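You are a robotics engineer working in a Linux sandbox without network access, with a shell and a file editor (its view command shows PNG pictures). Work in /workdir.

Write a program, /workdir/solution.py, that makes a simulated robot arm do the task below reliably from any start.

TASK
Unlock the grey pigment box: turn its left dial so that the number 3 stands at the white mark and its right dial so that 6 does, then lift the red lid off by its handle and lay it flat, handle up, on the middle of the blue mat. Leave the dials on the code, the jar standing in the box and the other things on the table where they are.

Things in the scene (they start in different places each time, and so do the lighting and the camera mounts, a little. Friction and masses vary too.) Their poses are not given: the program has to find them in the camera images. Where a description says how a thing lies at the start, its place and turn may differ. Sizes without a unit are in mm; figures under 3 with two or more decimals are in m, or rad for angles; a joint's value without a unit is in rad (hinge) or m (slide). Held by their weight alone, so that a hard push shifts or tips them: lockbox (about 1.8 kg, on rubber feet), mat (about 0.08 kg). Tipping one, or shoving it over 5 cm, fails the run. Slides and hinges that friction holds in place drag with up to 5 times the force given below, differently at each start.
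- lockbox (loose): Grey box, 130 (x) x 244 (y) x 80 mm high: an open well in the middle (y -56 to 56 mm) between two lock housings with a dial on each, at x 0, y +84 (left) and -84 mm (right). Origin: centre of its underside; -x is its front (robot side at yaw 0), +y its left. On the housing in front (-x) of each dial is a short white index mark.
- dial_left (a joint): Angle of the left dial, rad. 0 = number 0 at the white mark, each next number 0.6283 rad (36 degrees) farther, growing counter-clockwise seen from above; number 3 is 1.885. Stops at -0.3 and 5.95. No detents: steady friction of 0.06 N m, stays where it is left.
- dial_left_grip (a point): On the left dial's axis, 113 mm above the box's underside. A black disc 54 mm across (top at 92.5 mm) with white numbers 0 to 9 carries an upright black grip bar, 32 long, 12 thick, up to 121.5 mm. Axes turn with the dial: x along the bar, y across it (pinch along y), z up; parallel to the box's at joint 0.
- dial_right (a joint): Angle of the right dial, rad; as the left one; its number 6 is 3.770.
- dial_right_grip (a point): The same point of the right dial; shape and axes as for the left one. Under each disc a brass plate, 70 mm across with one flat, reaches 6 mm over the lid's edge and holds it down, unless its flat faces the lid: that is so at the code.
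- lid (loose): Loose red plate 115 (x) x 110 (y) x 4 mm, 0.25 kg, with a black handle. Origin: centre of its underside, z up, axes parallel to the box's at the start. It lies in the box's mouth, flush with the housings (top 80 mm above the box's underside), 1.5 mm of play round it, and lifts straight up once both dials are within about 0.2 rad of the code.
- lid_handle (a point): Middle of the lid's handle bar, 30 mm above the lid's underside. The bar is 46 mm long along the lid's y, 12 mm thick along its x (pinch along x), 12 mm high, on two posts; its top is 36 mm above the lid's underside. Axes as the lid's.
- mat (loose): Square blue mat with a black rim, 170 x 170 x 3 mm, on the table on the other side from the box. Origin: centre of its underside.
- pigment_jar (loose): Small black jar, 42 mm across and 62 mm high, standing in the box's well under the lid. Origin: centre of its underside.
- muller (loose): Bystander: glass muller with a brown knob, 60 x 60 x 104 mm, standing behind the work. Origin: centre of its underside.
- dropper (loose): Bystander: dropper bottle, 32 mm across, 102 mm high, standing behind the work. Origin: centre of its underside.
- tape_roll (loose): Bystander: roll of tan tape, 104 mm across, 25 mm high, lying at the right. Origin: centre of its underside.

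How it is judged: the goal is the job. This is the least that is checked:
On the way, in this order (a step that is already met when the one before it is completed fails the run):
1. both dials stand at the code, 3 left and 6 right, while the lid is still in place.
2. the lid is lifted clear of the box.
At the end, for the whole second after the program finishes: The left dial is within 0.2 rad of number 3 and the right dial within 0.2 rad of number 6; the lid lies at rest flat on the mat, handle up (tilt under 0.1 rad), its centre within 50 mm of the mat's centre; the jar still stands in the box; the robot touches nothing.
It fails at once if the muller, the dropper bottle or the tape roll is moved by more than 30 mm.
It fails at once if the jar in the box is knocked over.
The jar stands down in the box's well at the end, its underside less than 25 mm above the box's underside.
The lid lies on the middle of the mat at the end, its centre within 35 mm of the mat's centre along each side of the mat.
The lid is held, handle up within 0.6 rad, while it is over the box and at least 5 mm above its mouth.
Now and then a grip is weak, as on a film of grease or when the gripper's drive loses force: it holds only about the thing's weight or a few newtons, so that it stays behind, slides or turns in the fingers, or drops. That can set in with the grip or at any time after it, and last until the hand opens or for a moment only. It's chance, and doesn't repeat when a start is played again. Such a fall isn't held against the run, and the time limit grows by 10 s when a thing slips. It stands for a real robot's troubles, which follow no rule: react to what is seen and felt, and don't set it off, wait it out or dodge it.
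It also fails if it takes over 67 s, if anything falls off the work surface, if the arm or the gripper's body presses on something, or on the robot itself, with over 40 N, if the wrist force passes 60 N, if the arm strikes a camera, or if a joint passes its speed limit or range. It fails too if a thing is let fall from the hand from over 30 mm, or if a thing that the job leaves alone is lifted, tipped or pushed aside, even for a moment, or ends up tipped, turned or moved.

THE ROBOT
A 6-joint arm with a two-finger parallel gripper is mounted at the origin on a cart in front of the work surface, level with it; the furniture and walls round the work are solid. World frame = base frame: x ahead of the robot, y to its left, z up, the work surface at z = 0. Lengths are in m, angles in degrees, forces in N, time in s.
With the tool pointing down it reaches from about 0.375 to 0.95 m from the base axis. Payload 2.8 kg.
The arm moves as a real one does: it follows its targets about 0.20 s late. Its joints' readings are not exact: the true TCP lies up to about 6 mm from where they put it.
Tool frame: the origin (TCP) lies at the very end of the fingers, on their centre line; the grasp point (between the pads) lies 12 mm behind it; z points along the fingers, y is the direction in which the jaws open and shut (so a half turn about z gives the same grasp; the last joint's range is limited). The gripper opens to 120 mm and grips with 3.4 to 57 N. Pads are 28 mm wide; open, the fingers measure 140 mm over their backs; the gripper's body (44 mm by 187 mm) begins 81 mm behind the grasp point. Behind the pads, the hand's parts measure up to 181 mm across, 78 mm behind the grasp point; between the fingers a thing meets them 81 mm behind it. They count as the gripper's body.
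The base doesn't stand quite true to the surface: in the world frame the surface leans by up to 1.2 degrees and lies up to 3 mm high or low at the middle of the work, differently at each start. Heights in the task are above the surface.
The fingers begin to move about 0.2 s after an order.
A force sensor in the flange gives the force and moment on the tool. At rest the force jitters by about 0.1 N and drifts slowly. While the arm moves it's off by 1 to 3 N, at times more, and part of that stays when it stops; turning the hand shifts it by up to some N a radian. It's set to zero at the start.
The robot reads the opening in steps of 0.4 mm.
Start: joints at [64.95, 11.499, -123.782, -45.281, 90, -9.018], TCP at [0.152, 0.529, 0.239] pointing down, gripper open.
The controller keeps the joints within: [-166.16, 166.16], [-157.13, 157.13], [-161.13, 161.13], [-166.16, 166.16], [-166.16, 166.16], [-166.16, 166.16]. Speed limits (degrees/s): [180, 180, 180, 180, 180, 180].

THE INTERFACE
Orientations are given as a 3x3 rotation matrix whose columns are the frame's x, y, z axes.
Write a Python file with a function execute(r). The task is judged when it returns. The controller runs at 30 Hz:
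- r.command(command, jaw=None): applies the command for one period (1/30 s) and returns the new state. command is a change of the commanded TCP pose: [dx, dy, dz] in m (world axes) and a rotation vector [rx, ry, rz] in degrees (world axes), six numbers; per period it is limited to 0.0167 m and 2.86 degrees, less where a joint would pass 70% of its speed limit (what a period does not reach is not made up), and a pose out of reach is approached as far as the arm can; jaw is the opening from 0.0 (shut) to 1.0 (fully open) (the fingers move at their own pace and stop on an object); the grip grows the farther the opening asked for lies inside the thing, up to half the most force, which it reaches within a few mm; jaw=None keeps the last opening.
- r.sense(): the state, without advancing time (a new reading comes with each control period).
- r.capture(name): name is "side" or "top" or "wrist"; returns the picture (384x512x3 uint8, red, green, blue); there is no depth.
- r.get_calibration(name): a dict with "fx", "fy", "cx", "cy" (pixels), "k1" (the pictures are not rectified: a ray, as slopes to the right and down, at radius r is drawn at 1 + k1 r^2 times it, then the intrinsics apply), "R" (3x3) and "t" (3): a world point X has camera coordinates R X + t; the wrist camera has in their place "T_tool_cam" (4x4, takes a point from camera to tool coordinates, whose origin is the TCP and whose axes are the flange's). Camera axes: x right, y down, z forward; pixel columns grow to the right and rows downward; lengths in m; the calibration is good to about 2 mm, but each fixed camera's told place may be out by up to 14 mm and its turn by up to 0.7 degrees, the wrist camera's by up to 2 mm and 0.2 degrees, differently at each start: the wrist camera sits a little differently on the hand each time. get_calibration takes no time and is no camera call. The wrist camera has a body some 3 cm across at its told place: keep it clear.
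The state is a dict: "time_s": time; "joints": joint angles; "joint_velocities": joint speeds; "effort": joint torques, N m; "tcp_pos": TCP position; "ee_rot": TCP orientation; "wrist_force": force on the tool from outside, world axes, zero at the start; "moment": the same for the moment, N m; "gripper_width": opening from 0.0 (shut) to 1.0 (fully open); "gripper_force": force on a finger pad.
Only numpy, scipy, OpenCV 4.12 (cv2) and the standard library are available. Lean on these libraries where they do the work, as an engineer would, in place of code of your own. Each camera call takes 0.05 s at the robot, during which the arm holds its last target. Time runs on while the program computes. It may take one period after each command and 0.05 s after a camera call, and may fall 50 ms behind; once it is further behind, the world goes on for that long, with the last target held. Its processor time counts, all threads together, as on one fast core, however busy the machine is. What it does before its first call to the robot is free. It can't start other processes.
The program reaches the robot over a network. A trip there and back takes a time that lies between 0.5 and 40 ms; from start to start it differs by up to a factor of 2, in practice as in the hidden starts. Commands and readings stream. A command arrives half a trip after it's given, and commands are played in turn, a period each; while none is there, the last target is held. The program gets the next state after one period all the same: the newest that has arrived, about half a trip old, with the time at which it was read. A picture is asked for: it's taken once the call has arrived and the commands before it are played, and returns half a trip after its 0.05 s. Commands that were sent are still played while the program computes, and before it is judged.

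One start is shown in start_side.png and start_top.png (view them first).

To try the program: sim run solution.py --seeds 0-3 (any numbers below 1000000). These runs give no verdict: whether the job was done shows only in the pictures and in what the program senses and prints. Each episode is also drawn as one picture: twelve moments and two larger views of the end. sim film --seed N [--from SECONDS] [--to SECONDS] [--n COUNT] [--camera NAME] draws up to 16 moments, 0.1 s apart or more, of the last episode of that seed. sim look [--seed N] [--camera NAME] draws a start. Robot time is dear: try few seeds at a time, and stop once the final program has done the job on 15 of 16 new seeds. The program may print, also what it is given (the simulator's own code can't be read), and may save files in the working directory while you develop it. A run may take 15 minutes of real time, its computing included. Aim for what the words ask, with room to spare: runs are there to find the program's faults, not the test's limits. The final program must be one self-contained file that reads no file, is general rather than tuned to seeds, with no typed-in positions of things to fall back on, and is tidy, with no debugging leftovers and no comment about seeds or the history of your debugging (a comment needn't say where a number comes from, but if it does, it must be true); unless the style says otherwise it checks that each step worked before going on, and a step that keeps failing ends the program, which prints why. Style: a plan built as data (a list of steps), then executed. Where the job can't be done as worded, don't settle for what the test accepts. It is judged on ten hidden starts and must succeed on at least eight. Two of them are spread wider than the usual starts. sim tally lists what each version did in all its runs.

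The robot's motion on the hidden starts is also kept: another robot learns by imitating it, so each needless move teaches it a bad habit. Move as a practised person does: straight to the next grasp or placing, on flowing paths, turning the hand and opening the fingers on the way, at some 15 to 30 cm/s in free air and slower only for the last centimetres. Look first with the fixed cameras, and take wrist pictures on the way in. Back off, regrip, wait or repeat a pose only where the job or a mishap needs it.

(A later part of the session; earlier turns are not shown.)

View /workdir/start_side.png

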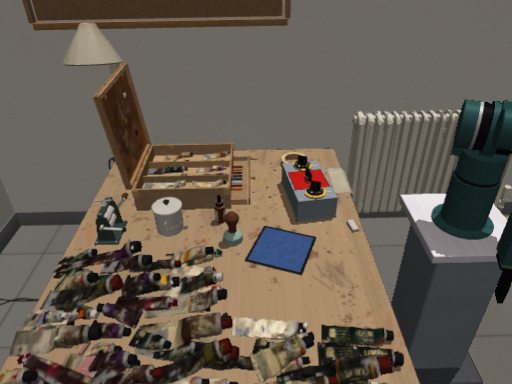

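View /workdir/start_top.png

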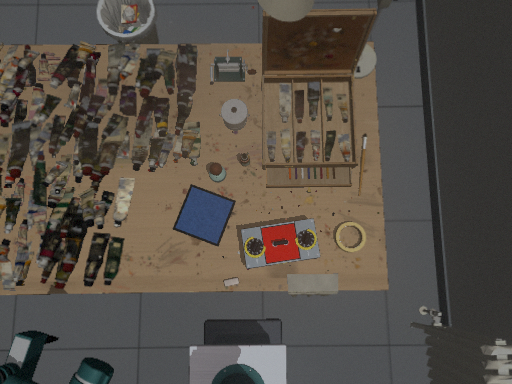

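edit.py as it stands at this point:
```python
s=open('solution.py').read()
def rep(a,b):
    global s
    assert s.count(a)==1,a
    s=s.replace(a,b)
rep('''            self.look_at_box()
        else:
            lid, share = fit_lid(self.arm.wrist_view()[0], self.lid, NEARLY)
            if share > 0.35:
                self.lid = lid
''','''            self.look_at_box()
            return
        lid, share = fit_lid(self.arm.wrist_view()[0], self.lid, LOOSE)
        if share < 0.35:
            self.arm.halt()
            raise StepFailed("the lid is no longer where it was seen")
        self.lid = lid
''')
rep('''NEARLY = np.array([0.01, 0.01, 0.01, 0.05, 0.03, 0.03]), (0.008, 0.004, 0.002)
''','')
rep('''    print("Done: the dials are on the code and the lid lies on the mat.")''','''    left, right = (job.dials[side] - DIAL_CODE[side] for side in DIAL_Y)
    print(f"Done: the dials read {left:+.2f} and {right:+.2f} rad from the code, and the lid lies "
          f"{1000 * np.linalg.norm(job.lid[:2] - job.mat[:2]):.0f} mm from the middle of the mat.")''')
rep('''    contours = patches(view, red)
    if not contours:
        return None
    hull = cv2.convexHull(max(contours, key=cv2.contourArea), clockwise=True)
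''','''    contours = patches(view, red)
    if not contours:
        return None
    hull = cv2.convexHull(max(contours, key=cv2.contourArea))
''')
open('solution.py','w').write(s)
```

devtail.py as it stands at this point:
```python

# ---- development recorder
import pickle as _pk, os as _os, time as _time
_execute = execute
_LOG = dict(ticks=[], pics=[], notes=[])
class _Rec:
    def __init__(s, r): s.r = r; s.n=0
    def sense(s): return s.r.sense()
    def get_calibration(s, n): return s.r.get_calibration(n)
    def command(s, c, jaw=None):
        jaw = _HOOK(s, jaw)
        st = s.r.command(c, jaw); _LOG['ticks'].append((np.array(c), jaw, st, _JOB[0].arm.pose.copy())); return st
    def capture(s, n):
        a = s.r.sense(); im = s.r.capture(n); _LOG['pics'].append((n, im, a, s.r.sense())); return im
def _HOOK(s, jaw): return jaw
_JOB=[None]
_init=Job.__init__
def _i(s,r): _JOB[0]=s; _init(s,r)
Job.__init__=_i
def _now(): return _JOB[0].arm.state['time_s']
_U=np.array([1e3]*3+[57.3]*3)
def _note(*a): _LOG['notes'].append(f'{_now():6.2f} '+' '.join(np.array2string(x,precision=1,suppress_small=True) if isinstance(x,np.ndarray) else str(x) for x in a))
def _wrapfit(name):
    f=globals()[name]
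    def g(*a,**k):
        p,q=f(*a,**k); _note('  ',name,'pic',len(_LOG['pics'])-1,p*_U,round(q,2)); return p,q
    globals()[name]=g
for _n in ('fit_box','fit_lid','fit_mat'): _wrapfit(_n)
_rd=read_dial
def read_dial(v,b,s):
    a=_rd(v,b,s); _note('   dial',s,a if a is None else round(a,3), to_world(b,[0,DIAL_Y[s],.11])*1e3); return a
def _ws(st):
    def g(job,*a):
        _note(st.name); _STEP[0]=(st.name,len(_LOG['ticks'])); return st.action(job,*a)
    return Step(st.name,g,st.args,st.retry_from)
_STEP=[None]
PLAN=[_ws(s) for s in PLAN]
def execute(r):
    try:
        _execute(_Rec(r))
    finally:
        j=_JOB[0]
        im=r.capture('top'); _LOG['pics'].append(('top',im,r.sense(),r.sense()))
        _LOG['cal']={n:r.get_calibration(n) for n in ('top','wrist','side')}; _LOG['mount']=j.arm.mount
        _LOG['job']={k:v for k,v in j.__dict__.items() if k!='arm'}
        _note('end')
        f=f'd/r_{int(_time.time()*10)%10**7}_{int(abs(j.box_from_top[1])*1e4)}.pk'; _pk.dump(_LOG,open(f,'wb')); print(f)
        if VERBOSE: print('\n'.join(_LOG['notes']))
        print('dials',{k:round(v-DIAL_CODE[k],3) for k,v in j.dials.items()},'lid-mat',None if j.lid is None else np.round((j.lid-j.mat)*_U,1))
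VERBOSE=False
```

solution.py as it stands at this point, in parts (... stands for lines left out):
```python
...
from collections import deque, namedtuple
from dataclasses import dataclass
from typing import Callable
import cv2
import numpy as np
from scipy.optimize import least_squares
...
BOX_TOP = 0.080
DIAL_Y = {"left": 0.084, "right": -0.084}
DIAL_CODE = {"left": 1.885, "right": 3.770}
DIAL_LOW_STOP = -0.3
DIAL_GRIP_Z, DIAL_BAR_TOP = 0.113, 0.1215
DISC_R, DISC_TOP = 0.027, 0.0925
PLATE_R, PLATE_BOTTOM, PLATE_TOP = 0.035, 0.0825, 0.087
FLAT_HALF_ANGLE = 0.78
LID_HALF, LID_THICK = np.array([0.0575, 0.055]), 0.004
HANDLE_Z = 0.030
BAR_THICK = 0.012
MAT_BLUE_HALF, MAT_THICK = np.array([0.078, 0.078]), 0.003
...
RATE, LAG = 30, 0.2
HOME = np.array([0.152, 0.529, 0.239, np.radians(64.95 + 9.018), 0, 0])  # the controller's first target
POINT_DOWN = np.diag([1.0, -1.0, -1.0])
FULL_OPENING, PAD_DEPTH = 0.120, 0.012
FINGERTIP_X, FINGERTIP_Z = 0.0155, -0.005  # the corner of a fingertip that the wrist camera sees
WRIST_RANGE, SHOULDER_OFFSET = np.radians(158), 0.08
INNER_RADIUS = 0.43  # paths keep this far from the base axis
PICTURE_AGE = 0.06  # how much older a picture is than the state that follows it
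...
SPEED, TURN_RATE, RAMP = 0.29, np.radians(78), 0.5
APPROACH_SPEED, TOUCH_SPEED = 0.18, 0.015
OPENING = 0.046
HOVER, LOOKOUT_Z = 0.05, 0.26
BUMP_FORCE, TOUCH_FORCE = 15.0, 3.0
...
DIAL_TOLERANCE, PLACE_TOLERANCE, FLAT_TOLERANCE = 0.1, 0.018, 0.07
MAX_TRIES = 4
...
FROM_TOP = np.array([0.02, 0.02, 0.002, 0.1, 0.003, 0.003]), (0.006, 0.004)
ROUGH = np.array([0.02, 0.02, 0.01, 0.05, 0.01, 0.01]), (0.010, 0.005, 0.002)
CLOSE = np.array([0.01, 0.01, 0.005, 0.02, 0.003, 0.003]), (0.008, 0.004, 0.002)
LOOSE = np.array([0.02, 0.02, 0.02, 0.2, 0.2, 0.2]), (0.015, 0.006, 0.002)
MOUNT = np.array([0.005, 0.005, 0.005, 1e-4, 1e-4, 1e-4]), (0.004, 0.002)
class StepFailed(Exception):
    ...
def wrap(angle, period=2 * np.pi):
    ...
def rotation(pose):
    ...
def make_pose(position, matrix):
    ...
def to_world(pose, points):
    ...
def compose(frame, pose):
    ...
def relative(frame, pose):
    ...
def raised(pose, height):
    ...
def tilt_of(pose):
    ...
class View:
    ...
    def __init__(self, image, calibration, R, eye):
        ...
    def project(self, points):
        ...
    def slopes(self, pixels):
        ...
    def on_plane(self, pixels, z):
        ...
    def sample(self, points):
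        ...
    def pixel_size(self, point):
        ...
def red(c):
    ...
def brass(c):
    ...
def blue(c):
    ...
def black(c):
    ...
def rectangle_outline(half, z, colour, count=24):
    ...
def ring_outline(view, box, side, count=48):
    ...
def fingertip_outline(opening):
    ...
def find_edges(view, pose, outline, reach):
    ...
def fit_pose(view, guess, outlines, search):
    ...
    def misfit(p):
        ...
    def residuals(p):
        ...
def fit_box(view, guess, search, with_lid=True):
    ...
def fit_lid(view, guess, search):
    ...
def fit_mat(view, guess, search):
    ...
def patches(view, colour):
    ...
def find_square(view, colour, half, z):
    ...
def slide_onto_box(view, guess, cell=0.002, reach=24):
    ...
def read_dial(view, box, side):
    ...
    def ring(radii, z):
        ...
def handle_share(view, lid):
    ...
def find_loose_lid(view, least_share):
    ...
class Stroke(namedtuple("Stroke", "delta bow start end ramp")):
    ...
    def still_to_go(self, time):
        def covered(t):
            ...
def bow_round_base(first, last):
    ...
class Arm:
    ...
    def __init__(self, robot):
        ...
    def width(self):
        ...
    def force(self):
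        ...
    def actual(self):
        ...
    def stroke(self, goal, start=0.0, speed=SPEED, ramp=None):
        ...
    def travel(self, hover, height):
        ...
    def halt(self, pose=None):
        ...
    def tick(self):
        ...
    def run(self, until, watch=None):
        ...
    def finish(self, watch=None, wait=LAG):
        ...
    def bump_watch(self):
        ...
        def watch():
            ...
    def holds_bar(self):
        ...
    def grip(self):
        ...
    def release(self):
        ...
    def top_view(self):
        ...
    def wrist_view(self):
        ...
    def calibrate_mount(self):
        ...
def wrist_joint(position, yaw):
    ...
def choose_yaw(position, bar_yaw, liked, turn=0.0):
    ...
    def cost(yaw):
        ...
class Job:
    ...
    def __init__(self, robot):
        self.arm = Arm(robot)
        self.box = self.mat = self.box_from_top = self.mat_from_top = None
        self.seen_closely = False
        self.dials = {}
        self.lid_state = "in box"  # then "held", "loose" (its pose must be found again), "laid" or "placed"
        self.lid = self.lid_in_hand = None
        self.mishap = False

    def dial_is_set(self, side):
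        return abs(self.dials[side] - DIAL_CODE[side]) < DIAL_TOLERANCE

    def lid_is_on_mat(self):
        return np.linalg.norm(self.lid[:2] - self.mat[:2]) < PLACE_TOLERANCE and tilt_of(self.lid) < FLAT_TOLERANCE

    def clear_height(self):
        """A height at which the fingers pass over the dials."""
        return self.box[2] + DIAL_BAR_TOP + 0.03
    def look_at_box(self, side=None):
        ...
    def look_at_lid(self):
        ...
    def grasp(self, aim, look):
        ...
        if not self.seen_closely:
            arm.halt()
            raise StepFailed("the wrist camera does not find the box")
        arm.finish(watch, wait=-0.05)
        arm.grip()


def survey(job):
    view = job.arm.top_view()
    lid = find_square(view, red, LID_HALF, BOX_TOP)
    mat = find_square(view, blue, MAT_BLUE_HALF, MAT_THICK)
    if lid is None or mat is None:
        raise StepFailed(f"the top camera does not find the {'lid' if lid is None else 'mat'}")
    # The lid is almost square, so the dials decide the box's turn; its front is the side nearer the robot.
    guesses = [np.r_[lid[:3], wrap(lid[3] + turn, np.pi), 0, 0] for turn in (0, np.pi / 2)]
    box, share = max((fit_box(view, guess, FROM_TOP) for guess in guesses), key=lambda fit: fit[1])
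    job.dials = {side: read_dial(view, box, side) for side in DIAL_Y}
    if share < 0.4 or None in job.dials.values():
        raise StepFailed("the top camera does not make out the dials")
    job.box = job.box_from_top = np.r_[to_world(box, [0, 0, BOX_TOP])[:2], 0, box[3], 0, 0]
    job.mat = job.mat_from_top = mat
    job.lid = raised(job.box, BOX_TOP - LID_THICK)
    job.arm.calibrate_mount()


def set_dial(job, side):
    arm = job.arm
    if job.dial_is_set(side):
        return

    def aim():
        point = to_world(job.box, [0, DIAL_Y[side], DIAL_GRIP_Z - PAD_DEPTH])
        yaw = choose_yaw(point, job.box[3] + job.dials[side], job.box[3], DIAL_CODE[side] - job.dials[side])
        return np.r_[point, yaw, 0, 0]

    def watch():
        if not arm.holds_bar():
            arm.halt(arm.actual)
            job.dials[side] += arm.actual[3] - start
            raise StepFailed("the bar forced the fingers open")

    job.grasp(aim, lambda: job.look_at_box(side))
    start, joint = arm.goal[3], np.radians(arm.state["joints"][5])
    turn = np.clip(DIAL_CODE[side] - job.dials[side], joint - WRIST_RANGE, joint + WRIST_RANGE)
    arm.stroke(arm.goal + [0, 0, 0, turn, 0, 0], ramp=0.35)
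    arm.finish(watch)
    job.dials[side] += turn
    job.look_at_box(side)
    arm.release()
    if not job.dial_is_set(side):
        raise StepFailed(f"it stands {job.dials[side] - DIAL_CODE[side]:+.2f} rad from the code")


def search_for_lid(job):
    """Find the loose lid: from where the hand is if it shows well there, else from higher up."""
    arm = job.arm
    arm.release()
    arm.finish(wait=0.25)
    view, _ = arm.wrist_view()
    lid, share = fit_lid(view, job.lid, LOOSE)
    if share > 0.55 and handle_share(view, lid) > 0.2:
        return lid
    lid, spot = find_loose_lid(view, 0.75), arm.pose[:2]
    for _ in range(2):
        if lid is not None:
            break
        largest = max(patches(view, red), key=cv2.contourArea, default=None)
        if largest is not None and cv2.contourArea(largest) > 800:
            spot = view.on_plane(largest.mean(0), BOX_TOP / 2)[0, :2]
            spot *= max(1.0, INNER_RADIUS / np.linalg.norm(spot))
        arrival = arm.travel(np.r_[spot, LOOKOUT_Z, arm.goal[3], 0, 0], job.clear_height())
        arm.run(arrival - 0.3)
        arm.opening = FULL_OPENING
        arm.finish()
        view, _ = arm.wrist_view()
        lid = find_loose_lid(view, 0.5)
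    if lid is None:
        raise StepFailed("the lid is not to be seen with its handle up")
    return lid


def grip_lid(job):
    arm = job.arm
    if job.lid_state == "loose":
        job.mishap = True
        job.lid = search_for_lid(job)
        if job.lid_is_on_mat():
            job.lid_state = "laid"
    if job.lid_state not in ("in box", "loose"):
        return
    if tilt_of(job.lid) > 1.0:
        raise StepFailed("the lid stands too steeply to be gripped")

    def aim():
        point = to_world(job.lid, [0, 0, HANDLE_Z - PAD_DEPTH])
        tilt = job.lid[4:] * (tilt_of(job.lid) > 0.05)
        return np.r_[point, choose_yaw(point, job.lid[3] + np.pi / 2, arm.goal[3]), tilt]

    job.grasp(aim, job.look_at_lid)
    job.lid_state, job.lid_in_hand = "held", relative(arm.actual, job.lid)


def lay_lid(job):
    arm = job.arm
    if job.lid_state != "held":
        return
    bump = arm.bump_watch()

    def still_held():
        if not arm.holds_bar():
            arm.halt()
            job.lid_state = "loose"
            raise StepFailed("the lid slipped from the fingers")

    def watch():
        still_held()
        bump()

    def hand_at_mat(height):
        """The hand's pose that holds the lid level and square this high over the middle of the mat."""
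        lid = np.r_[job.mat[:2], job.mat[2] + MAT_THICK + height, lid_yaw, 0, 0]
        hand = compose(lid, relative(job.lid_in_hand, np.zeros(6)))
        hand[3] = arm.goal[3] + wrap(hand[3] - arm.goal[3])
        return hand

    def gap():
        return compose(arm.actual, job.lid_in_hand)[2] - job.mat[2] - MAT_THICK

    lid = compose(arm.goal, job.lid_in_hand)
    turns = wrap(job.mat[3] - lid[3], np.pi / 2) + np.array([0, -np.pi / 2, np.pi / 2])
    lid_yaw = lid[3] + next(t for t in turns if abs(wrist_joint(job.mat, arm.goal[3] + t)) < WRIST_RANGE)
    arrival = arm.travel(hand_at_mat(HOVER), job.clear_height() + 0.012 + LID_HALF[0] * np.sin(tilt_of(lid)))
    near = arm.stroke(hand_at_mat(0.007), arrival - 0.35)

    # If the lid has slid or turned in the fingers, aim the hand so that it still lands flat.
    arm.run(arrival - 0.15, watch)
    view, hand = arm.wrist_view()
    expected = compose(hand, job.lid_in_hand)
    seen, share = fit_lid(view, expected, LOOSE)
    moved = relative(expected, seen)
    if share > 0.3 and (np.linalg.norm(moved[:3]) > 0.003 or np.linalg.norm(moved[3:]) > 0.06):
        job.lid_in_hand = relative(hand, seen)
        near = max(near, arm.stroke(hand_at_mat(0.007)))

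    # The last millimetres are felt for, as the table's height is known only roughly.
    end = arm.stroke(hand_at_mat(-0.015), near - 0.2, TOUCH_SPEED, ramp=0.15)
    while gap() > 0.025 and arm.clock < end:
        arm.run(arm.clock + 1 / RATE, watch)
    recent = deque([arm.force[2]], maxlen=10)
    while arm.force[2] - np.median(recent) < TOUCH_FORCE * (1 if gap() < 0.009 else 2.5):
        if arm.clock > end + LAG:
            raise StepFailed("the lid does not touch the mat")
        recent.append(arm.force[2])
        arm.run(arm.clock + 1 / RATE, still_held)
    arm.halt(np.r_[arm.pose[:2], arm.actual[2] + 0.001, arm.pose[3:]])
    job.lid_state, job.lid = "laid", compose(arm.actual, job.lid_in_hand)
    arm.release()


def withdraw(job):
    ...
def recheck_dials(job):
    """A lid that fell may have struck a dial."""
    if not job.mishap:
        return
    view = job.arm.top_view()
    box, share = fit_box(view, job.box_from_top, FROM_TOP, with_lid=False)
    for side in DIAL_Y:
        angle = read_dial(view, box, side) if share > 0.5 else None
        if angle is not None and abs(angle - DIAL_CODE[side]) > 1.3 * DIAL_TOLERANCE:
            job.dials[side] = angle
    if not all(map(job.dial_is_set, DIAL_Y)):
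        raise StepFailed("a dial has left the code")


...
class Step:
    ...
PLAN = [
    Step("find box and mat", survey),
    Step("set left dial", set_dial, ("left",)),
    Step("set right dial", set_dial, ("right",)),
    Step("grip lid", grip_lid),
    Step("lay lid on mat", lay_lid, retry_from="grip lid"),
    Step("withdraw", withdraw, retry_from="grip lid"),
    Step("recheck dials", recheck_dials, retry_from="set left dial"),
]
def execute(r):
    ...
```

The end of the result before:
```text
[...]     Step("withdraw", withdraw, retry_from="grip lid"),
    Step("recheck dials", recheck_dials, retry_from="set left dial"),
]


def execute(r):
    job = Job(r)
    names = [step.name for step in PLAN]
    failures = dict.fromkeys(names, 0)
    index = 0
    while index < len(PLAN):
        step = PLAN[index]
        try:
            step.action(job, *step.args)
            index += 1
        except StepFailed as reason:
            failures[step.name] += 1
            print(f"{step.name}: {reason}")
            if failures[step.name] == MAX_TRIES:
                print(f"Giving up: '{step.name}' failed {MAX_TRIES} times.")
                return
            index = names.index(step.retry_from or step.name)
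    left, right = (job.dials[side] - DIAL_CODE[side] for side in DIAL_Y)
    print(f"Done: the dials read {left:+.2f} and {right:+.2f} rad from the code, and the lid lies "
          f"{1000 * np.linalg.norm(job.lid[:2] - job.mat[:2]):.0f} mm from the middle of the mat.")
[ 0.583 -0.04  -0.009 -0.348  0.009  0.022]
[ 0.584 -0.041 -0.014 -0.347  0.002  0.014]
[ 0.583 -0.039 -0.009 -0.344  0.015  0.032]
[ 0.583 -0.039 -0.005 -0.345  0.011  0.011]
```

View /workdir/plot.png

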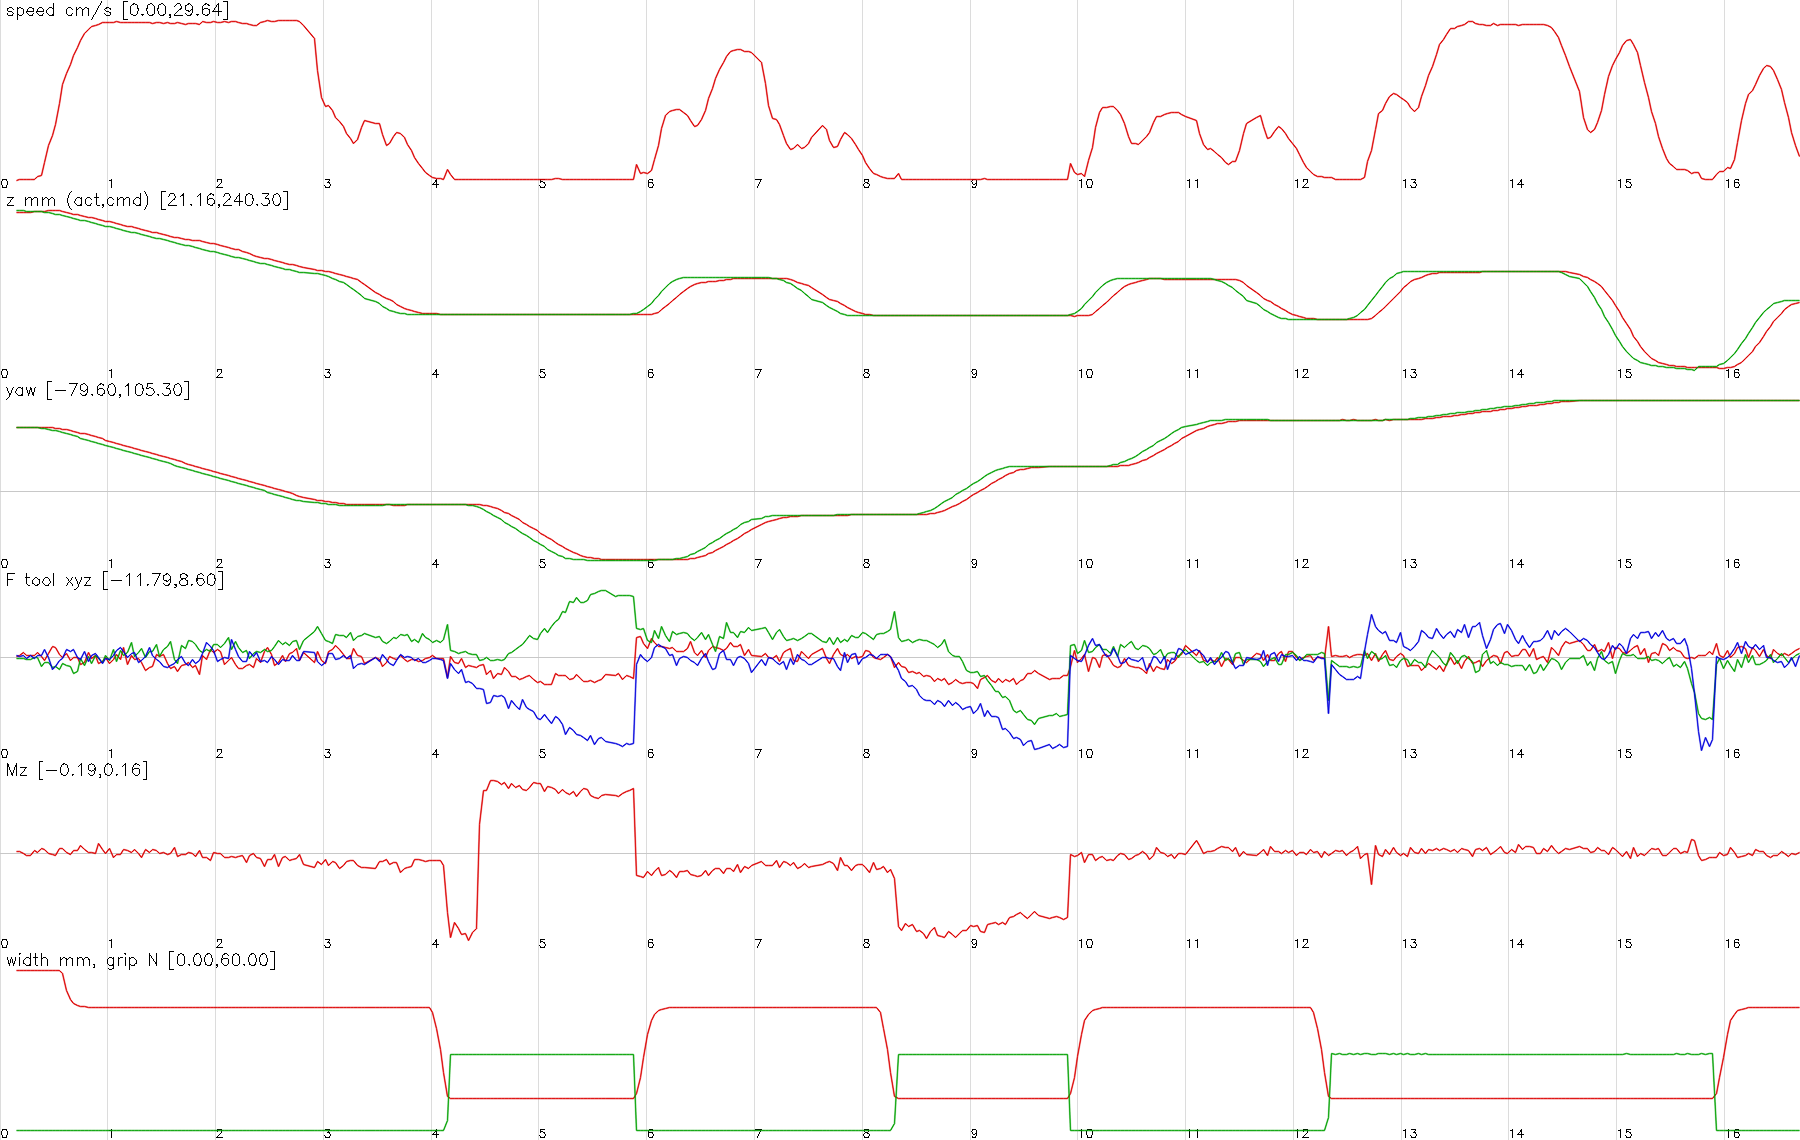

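```bash
cd /workdir; cat > edit.py <<'E'
s=open('solution.py').read()
def rep(a,b):
    global s
    assert s.count(a)==1,a
    s=s.replace(a,b)
rep("        self.dials = {}\n","        self.dials, self.dials_set = {}, set()\n")
rep('''    def dial_is_set(self, side):
        return abs(self.dials[side] - DIAL_CODE[side]) < DIAL_TOLERANCE

''','')
rep('''    if job.dial_is_set(side):
        return
''','''    if side in job.dials_set:
        return
''')
rep('''    if not job.dial_is_set(side):
        raise StepFailed(f"it stands {job.dials[side] - DIAL_CODE[side]:+.2f} rad from the code")
''','''    error = job.dials[side] - DIAL_CODE[side]
    if abs(error) > DIAL_TOLERANCE:
        raise StepFailed(f"it stands {error:+.2f} rad from the code")
    job.dials_set.add(side)
''')
rep('''abs(angle - DIAL_CODE[side]) > 1.3 * DIAL_TOLERANCE:
            job.dials[side] = angle
    if not all(map(job.dial_is_set, DIAL_Y)):
''','''abs(angle - DIAL_CODE[side]) > 1.3 * DIAL_TOLERANCE:
            job.dials[side] = angle
            job.dials_set.discard(side)
    if len(job.dials_set) < len(DIAL_Y):
''')
rep('''    def still_held():
        if not arm.holds_bar():
''','''    def still_held():
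        if arm.width < BAR_THICK - 0.003:
''')
rep('''        if arm.clock > end + LAG:
            raise''','''        if arm.clock > end + LAG:
            job.lid_state = "loose"
            raise''')
rep('''def search_for_lid(job):
    """Find the loose lid: from where the hand is if it shows well there, else from higher up."""''','''def search_for_lid(job):
    """Find the loose lid: from where the hand is, if it shows well there, or else from higher up."""''')
rep('''def set_dial(job, side):
''','''def set_dial(job, side):
    """Grip the dial's bar, turn it to the code, read it and let go."""
''')
rep('''def survey(job):
''','''def survey(job):
    """Find box, dials and mat with the top camera."""
''')
rep('''def grip_lid(job):
''','''def grip_lid(job):
    """Take the lid by its handle, from the box or from wherever it fell."""
''')
rep('''def lay_lid(job):
''','''def lay_lid(job):
    """Carry the lid over the dial to the mat, set it down by feel and let go."""
''')
open('solution.py','w').write(s)
E
python3 edit.py; grep -n dial_is_set solution.py; sim run solution.py --seeds 100-107
```

```text
seed 100: ran (22.18 s)
  peaks (forces smoothed over 0.04 s; joint_speed as a share of its limit): {'wrist_N': 12.18, 'joint_speed': 0.45}
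  printed:
    lay lid on mat: the lid slipped from the fingers
    lay lid on mat: the lid slipped from the fingers
    Done: the dials read +0.05 and +0.01 rad from the code, and the lid lies 4 mm from the middle of the mat.
seed 101: ran (18.14 s)
  peaks (forces smoothed over 0.04 s; joint_speed as a share of its limit): {'wrist_N': 16.01, 'joint_speed': 0.54}
  printed:
    Done: the dials read +0.04 and +0.01 rad from the code, and the lid lies 0 mm from the middle of the mat.
seed 102: ran (17.86 s)
  peaks (forces smoothed over 0.04 s; joint_speed as a share of its limit): {'wrist_N': 14.49, 'joint_speed': 0.55}
  printed:
    Done: the dials read +0.05 and +0.00 rad from the code, and the lid lies 7 mm from the middle of the mat.
seed 103: ran (16.97 s)
  peaks (forces smoothed over 0.04 s; joint_speed as a share of its limit): {'wrist_N': 12.4, 'joint_speed': 0.58}
  printed:
    Done: the dials read +0.05 and -0.00 rad from the code, and the lid lies 3 mm from the middle of the mat.
seed 104: ran (17.81 s)
  peaks (forces smoothed over 0.04 s; joint_speed as a share of its limit): {'wrist_N': 29.12, 'joint_speed': 0.53}
  printed:
    Done: the dials read +0.04 and +0.01 rad from the code, and the lid lies 4 mm from the middle of the mat.
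seed 105: ran (17.71 s)
  peaks (forces smoothed over 0.04 s; joint_speed as a share of its limit): {'wrist_N': 10.53, 'joint_speed': 0.55}
  printed:
    Done: the dials read +0.05 and +0.00 rad from the code, and the lid lies 6 mm from the middle of the mat.
seed 106: ran (17.81 s)
  peaks (forces smoothed over 0.04 s; joint_speed as a share of its limit): {'wrist_N': 28.68, 'joint_speed': 0.48}
  printed:
    Done: the dials read +0.05 and +0.01 rad from the code, and the lid lies 3 mm from the middle of the mat.
seed 107: ran (17.2 s)
  peaks (forces smoothed over 0.04 s; joint_speed as a share of its limit): {'wrist_N': 14.14, 'joint_speed': 0.58}
  printed:
    Done: the dials read +0.05 and +0.00 rad from the code, and the lid lies 7 mm from the middle of the mat.
seed 100 drawn, picture: /workdir/pics/film_30_100.png
seed 101 drawn, picture: /workdir/pics/film_30_101.png
seed 102 drawn, picture: /workdir/pics/film_30_102.png
seed 103 drawn, picture: /workdir/pics/film_30_103.png
seed 104 drawn, picture: /workdir/pics/film_30_104.png
seed 105 drawn, picture: /workdir/pics/film_30_105.png
seed 106 drawn, picture: /workdir/pics/film_30_106.png
seed 107 drawn, picture: /workdir/pics/film_30_107.png
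8 run
```

```bash
cd /workdir; sed -i 's/^VERBOSE=False/VERBOSE=True/' devtail.py; cat solution.py devtail.py > dev.py; sim film --seed 100 --from 11 --to 18.5 --n 16 --camera wrist; (sim run dev.py --seeds 104; sim run dev.py --seeds 106) > o.txt; grep -v "   dial " o.txt; for f in $(grep -o 'd/r_.*pk' o.txt); do python3 - $f <<'E'
import sys,pickle,numpy as np
np.set_printoptions(precision=1,suppress=True,linewidth=200)
T=pickle.load(open(sys.argv[1],'rb'))['ticks'];k=np.argmax([np.linalg.norm(x[2]['wrist_force']) for x in T])
for c,j,s,p in T[k-16:k+5]: print(round(s['time_s'],2),s['tcp_pos']*1e3,p[:3]*1e3,s['wrist_force'],round(s['gripper_width']*120,1))
print()
E
done
```

```text
picture: /workdir/pics/part_1_100.png
seed 104: ran (17.87 s)
  peaks (forces smoothed over 0.04 s; joint_speed as a share of its limit): {'wrist_N': 29.12, 'joint_speed': 0.53}
  printed:
    Done: the dials read +0.04 and +0.01 rad from the code, and the lid lies 4 mm from the middle of the mat.
    d/r_2255826_1730.pk
      0.00 find box and mat
      0.00    fit_box pic 0 [578.8 173.   -4.4 -10.5  -0.1   0.1] 0.79
      0.00    fit_box pic 0 [578.1 174.8   1.9  79.5  -0.   -0. ] 0.23
      0.00 set left dial
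      2.23    fit_box pic 2 [592.  163.6  -0.  -10.6  -0.3   1. ] 0.58
      2.79    fit_box pic 3 [591.8 163.7  -0.1 -10.6  -0.2   1. ] 0.58
      5.06    fit_box pic 4 [591.3 163.9   0.1 -10.6  -0.1   1. ] 0.43
      5.16 set right dial
      6.58    fit_box pic 5 [591.8 166.8  -1.1 -11.4   0.1   1. ] 0.66
      7.15    fit_box pic 6 [590.9 165.6  -0.9 -10.7   0.1   1. ] 0.68
      9.12    fit_box pic 7 [591.2 166.2  -0.6 -10.7   0.2   0.8] 0.6
      9.22 grip lid
     10.48    fit_box pic 8 [591.4 165.6  -1.  -10.8   0.1   0.9] 0.69
     11.05    fit_box pic 9 [591.2 165.7  -0.7 -10.8   0.1   0.9] 0.65
     11.82 lay lid on mat
     13.88    fit_lid pic 10 [ 458.1 -144.9  141.6  -15.4   -0.2    0.4] 0.88
     15.38 withdraw
     16.51    fit_lid pic 11 [ 447.6 -173.8    1.5  -15.9    0.1    1.1] 0.83
     16.51    fit_mat pic 11 [ 446.1 -170.6   -0.6  -16.1    0.2    0. ] 0.75
     16.51 recheck dials
     16.51 end
    dials {'left': np.float64(0.044), 'right': np.float64(0.007)} lid-mat [ 1.4 -3.3  2.1  0.3 -0.1  1. ]
seed 104 drawn, picture: /workdir/pics/film_31_104.png
1 run
seed 106: ran (17.86 s)
  peaks (forces smoothed over 0.04 s; joint_speed as a share of its limit): {'wrist_N': 28.68, 'joint_speed': 0.48}
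  printed:
    Done: the dials read +0.05 and +0.01 rad from the code, and the lid lies 3 mm from the middle of the mat.
    d/r_2255947_807.pk
      0.00 find box and mat
      0.00    fit_box pic 0 [512.2 -80.8  -3.9  -1.3  -0.    0. ] 0.78
      0.00    fit_box pic 0 [512.  -77.8   1.8  89.2  -0.   -0. ] 0.22
      0.00 set left dial
      2.62    fit_box pic 2 [509.9 -75.   -4.8  -0.9   0.2   0.3] 0.59
      3.18    fit_box pic 3 [510.  -74.5  -4.3  -0.9   0.3   0.2] 0.53
      5.54    fit_box pic 4 [509.8 -74.4  -3.8  -1.    0.2   0.1] 0.41
      5.64 set right dial
      6.80    fit_box pic 5 [510.  -70.3  -4.5  -1.3   0.4  -0. ] 0.57
      7.36    fit_box pic 6 [509.9 -72.1  -3.   -0.8   0.7  -0.1] 0.5
      9.68    fit_box pic 7 [510.6 -71.9  -3.7  -1.2   0.6  -0.2] 0.55
      9.78 grip lid
     11.04    fit_box pic 8 [510.8 -73.6  -4.6  -1.7   0.5  -0.2] 0.67
     11.61    fit_box pic 9 [510.1 -72.9  -4.4  -1.2   0.4  -0.2] 0.64
     12.38 lay lid on mat
     14.04    fit_lid pic 10 [462.6 150.2 138.5  12.9  -0.3   1. ] 0.88
     15.38 withdraw
     16.51    fit_lid pic 11 [460.9 182.    2.2  14.8  -0.1  -0.3] 0.89
     16.51    fit_mat pic 11 [459.9 179.1  -0.3  15.    0.3  -0.1] 0.76
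     16.51 recheck dials
     16.51 end
    dials {'left': np.float64(0.052), 'right': np.float64(0.009)} lid-mat [ 1.   2.9  2.4 -0.2 -0.3 -0.2]
seed 106 drawn, picture: /workdir/pics/film_32_106.png
1 run
4.39 [610.  245.6 101.3] [609.  246.6 100.3] [-9.3 -4.7 14. ] 12.0
4.42 [610.  245.6 101.3] [609.  246.6 100.3] [-9.4 -5.4 13.4] 12.0
4.46 [609.9 245.5 101.3] [609.  246.6 100.3] [-9.1 -5.7 14.6] 12.0
4.49 [609.9 245.5 101.3] [609.  246.6 100.3] [-10.6  -6.1  15.2] 12.0
4.53 [609.8 245.5 101.3] [609.  246.6 100.3] [-11.6  -5.1  16.6] 12.0
4.56 [609.8 245.4 101.3] [609.  246.6 100.3] [-12.8  -5.6  17.6] 12.0
4.59 [609.7 245.4 101.3] [609.  246.6 100.3] [-13.5  -5.9  18.2] 12.0
4.62 [609.7 245.4 101.3] [609.  246.6 100.3] [-13.4  -6.   19.1] 12.0
4.66 [609.6 245.3 101.2] [609.  246.6 100.3] [-14.7  -5.9  19.4] 12.0
4.69 [609.6 245.3 101.3] [609.  246.6 100.3] [-15.6  -5.5  19.6] 12.0
4.72 [609.5 245.3 101.2] [609.  246.6 100.3] [-16.2  -5.6  20.5] 12.0
4.76 [609.5 245.3 101.2] [609.  246.6 100.3] [-16.3  -6.3  21.8] 12.0
4.79 [609.4 245.3 101.2] [609.  246.6 100.3] [-16.8  -6.6  22.9] 12.0
4.83 [609.4 245.3 101.2] [609.  246.6 100.3] [-17.2  -7.3  22.7] 12.0
4.86 [609.4 245.3 101.2] [609.  246.6 100.3] [-17.4  -6.8  22.5] 12.0
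4.89 [609.3 245.3 101.2] [609.  246.6 100.3] [-18.4  -7.2  22.7] 12.0
4.92 [609.4 245.2 101.2] [609.  246.6 100.3] [-18.5  -7.1  23. ] 12.0
4.96 [609.4 245.2 101.2] [609.  246.6 100.3] [-18.1  -7.1  23. ] 12.0
4.99 [609.4 245.3 101.2] [609.  246.6 100.3] [-18.3  -7.   23.1] 12.0
5.09 [609.3 245.2 101.2] [609.  246.6 100.3] [-17.7  -7.2  23.1] 12.0
5.12 [609.3 245.2 101.2] [609.  246.6 100.3] [-17.9  -7.   23.3] 12.0

14.84 [459.2 180.3  30.3] [461.3 181.3  23.2] [-0.9 -0.6 -1.4] 12.0
14.88 [459.4 180.3  28. ] [461.3 181.3  22.7] [-1.  -0.1 -1.7] 12.0
14.91 [459.6 180.4  26.4] [461.3 181.3  22.2] [-1.9 -0.6 -1.7] 12.0
14.94 [460.  180.4  25.3] [461.3 181.3  21.7] [-1.1 -0.3 -2. ] 12.0
14.97 [460.4 180.5  24.4] [461.3 181.3  21.2] [-1.3  0.1 -1.5] 12.0
15.01 [460.8 180.6  23.8] [461.3 181.3  20.7] [-1.6 -0.9 -1.8] 12.0
15.04 [461.  180.7  23.1] [461.3 181.3  20.2] [-0.8 -0.4 -2.2] 12.0
15.07 [461.2 180.7  22.5] [461.3 181.3  19.7] [-1.5 -0.8 -2.4] 12.0
15.11 [461.3 180.7  21.9] [461.3 181.3  19.2] [-1.2  0.5 -1.8] 12.0
15.14 [461.3 180.8  21.3] [461.3 181.3  18.7] [-1.4  0.  -2.1] 12.0
15.18 [461.4 180.7  20.8] [461.3 181.3  18.2] [-1.4  0.  -1.5] 12.0
15.21 [461.3 180.9  20.2] [461.3 181.3  17.7] [-0.9 -1.  -1.8] 12.0
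15.24 [461.3 181.   19.7] [461.3 181.3  17.2] [-1.9 -1.5  1.1] 12.0
15.28 [461.2 181.   19.4] [461.3 181.3  16.7] [-7.3 -2.7  8.5] 12.0
15.31 [461.3 181.   19.4] [461.3 181.3  16.2] [-11.3  -3.4  15.2] 12.0
15.34 [461.3 181.   19.4] [461.3 181.3  20.4] [-15.8  -4.6  23.1] 12.0
15.38 [461.3 181.   19.4] [461.3 181.3  20.4] [-17.5  -5.2  26. ] 12.0
15.41 [461.3 181.   19.4] [461.3 181.3  20.4] [-17.4  -5.   23.3] 12.0
15.44 [461.3 181.   19.4] [461.3 181.3  20.4] [-17.6  -5.1  24.9] 12.0
15.47 [461.3 181.   19.4] [461.3 181.3  20.7] [-17.3  -4.9  23.9] 12.0
15.51 [461.6 181.4  18.8] [461.3 181.3  21.4] [-2.1  0.3 -1.2] 13.8
```

View /workdir/pics/part_1_100.png

```bash
cd /workdir; python3 plot.py d/r_2255826_1730.pk 3.3 4.5
```

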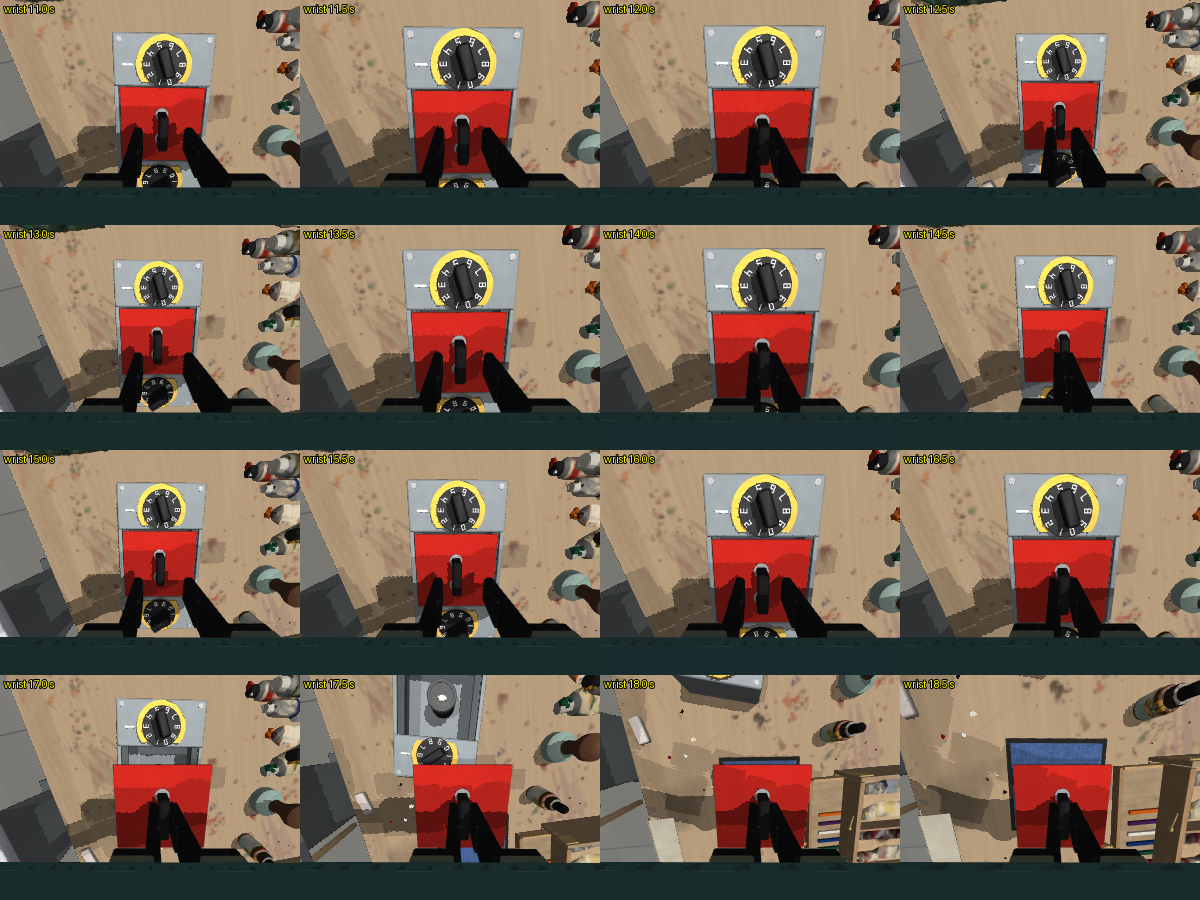

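```text
3.32 [610.2 246.7 101.8] [609.  246.6 100.3] [-1.  -0.6  0.9] 46.0 0.0
3.36 [610.4 246.7 101.7] [609.  246.6 100.3] [-0.6 -0.1  0.6] 44.1 0.0
3.39 [610.4 246.8 101.6] [609.  246.6 100.3] [-0.5 -0.4  0.8] 38.1 0.0
3.42 [610.5 246.7 101.6] [609.  246.6 100.3] [-0.4 -0.6  1. ] 30.3 0.0
3.46 [610.5 246.7 101.5] [609.  246.6 100.3] [-0.6 -0.8  0.8] 21.7 0.0
3.49 [610.6 246.7 101.4] [609.  246.6 100.3] [-0.8 -0.6  0.9] 12.7 0.1
3.52 [610.6 246.6 101.4] [609.  246.6 100.3] [-1.7 -1.1  1.5] 12.0 28.4
3.56 [610.6 246.6 101.4] [609.  246.6 100.3] [-2.4 -1.2  2.5] 12.0 28.4
3.59 [610.6 246.6 101.5] [609.  246.6 100.3] [-2.3 -1.3  2.1] 12.0 28.4
3.62 [610.6 246.6 101.5] [609.  246.6 100.3] [-1.5 -1.   2.8] 12.0 28.4
3.66 [610.6 246.6 101.4] [609.  246.6 100.3] [-1.3 -1.1  3.1] 12.0 28.4
3.69 [610.5 246.6 101.4] [609.  246.6 100.3] [-1.3 -0.8  3.4] 12.0 28.4
3.72 [610.5 246.6 101.4] [609.  246.6 100.3] [-1.  -0.9  3.2] 12.0 28.4
3.76 [610.5 246.6 101.4] [609.  246.6 100.3] [-0.7 -0.8  3.7] 12.0 28.4
3.79 [610.6 246.6 101.5] [609.  246.6 100.3] [-0.5 -0.5  3.8] 12.0 28.4
3.82 [610.5 246.6 101.5] [609.  246.6 100.3] [-0.  -0.5  4.3] 12.0 28.5
3.86 [610.5 246.6 101.4] [609.  246.6 100.3] [-0.2 -0.6  5.5] 12.0 28.5
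3.89 [610.5 246.5 101.4] [609.  246.6 100.3] [-0.4 -0.5  5.3] 12.0 28.5
3.92 [610.5 246.5 101.4] [609.  246.6 100.3] [-1.7 -0.6  4.7] 12.0 28.5
3.96 [610.5 246.5 101.4] [609.  246.6 100.3] [-1.  -1.4  5.6] 12.0 28.5
3.99 [610.5 246.4 101.4] [609.  246.6 100.3] [-1.8 -2.3  5.4] 12.0 28.5
4.03 [610.4 246.3 101.4] [609.  246.6 100.3] [-1.7 -1.9  5.2] 12.0 28.5
4.06 [610.4 246.3 101.4] [609.  246.6 100.3] [-1.1 -2.   5.9] 12.0 28.5
4.09 [610.4 246.2 101.4] [609.  246.6 100.3] [-2.9 -1.5  6.7] 12.0 28.5
4.12 [610.3 246.1 101.4] [609.  246.6 100.3] [-3.4 -2.   7.6] 12.0 28.5
4.16 [610.3 246.1 101.4] [609.  246.6 100.3] [-4.5 -2.8  8.8] 12.0 28.5
4.19 [610.3 246.  101.4] [609.  246.6 100.3] [-5.5 -1.8  9. ] 12.0 28.5
4.22 [610.2 246.  101.4] [609.  246.6 100.3] [-5.7 -3.5  9.7] 12.0 28.5
4.26 [610.2 245.9 101.3] [609.  246.6 100.3] [-6.2 -3.8 11.3] 12.0 28.5
4.29 [610.2 245.8 101.4] [609.  246.6 100.3] [-6.7 -3.6 11.3] 12.0 28.5
4.32 [610.1 245.7 101.3] [609.  246.6 100.3] [-7.4 -4.1 11.8] 12.0 28.5
4.36 [610.1 245.7 101.3] [609.  246.6 100.3] [-8.4 -4.2 12.5] 12.0 28.6
4.39 [610.  245.6 101.3] [609.  246.6 100.3] [-9.3 -4.7 14. ] 12.0 28.6
4.42 [610.  245.6 101.3] [609.  246.6 100.3] [-9.4 -5.4 13.4] 12.0 28.6
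4.46 [609.9 245.5 101.3] [609.  246.6 100.3] [-9.1 -5.7 14.6] 12.0 28.6
4.49 [609.9 245.5 101.3] [609.  246.6 100.3] [-10.6  -6.1  15.2] 12.0 28.6
```

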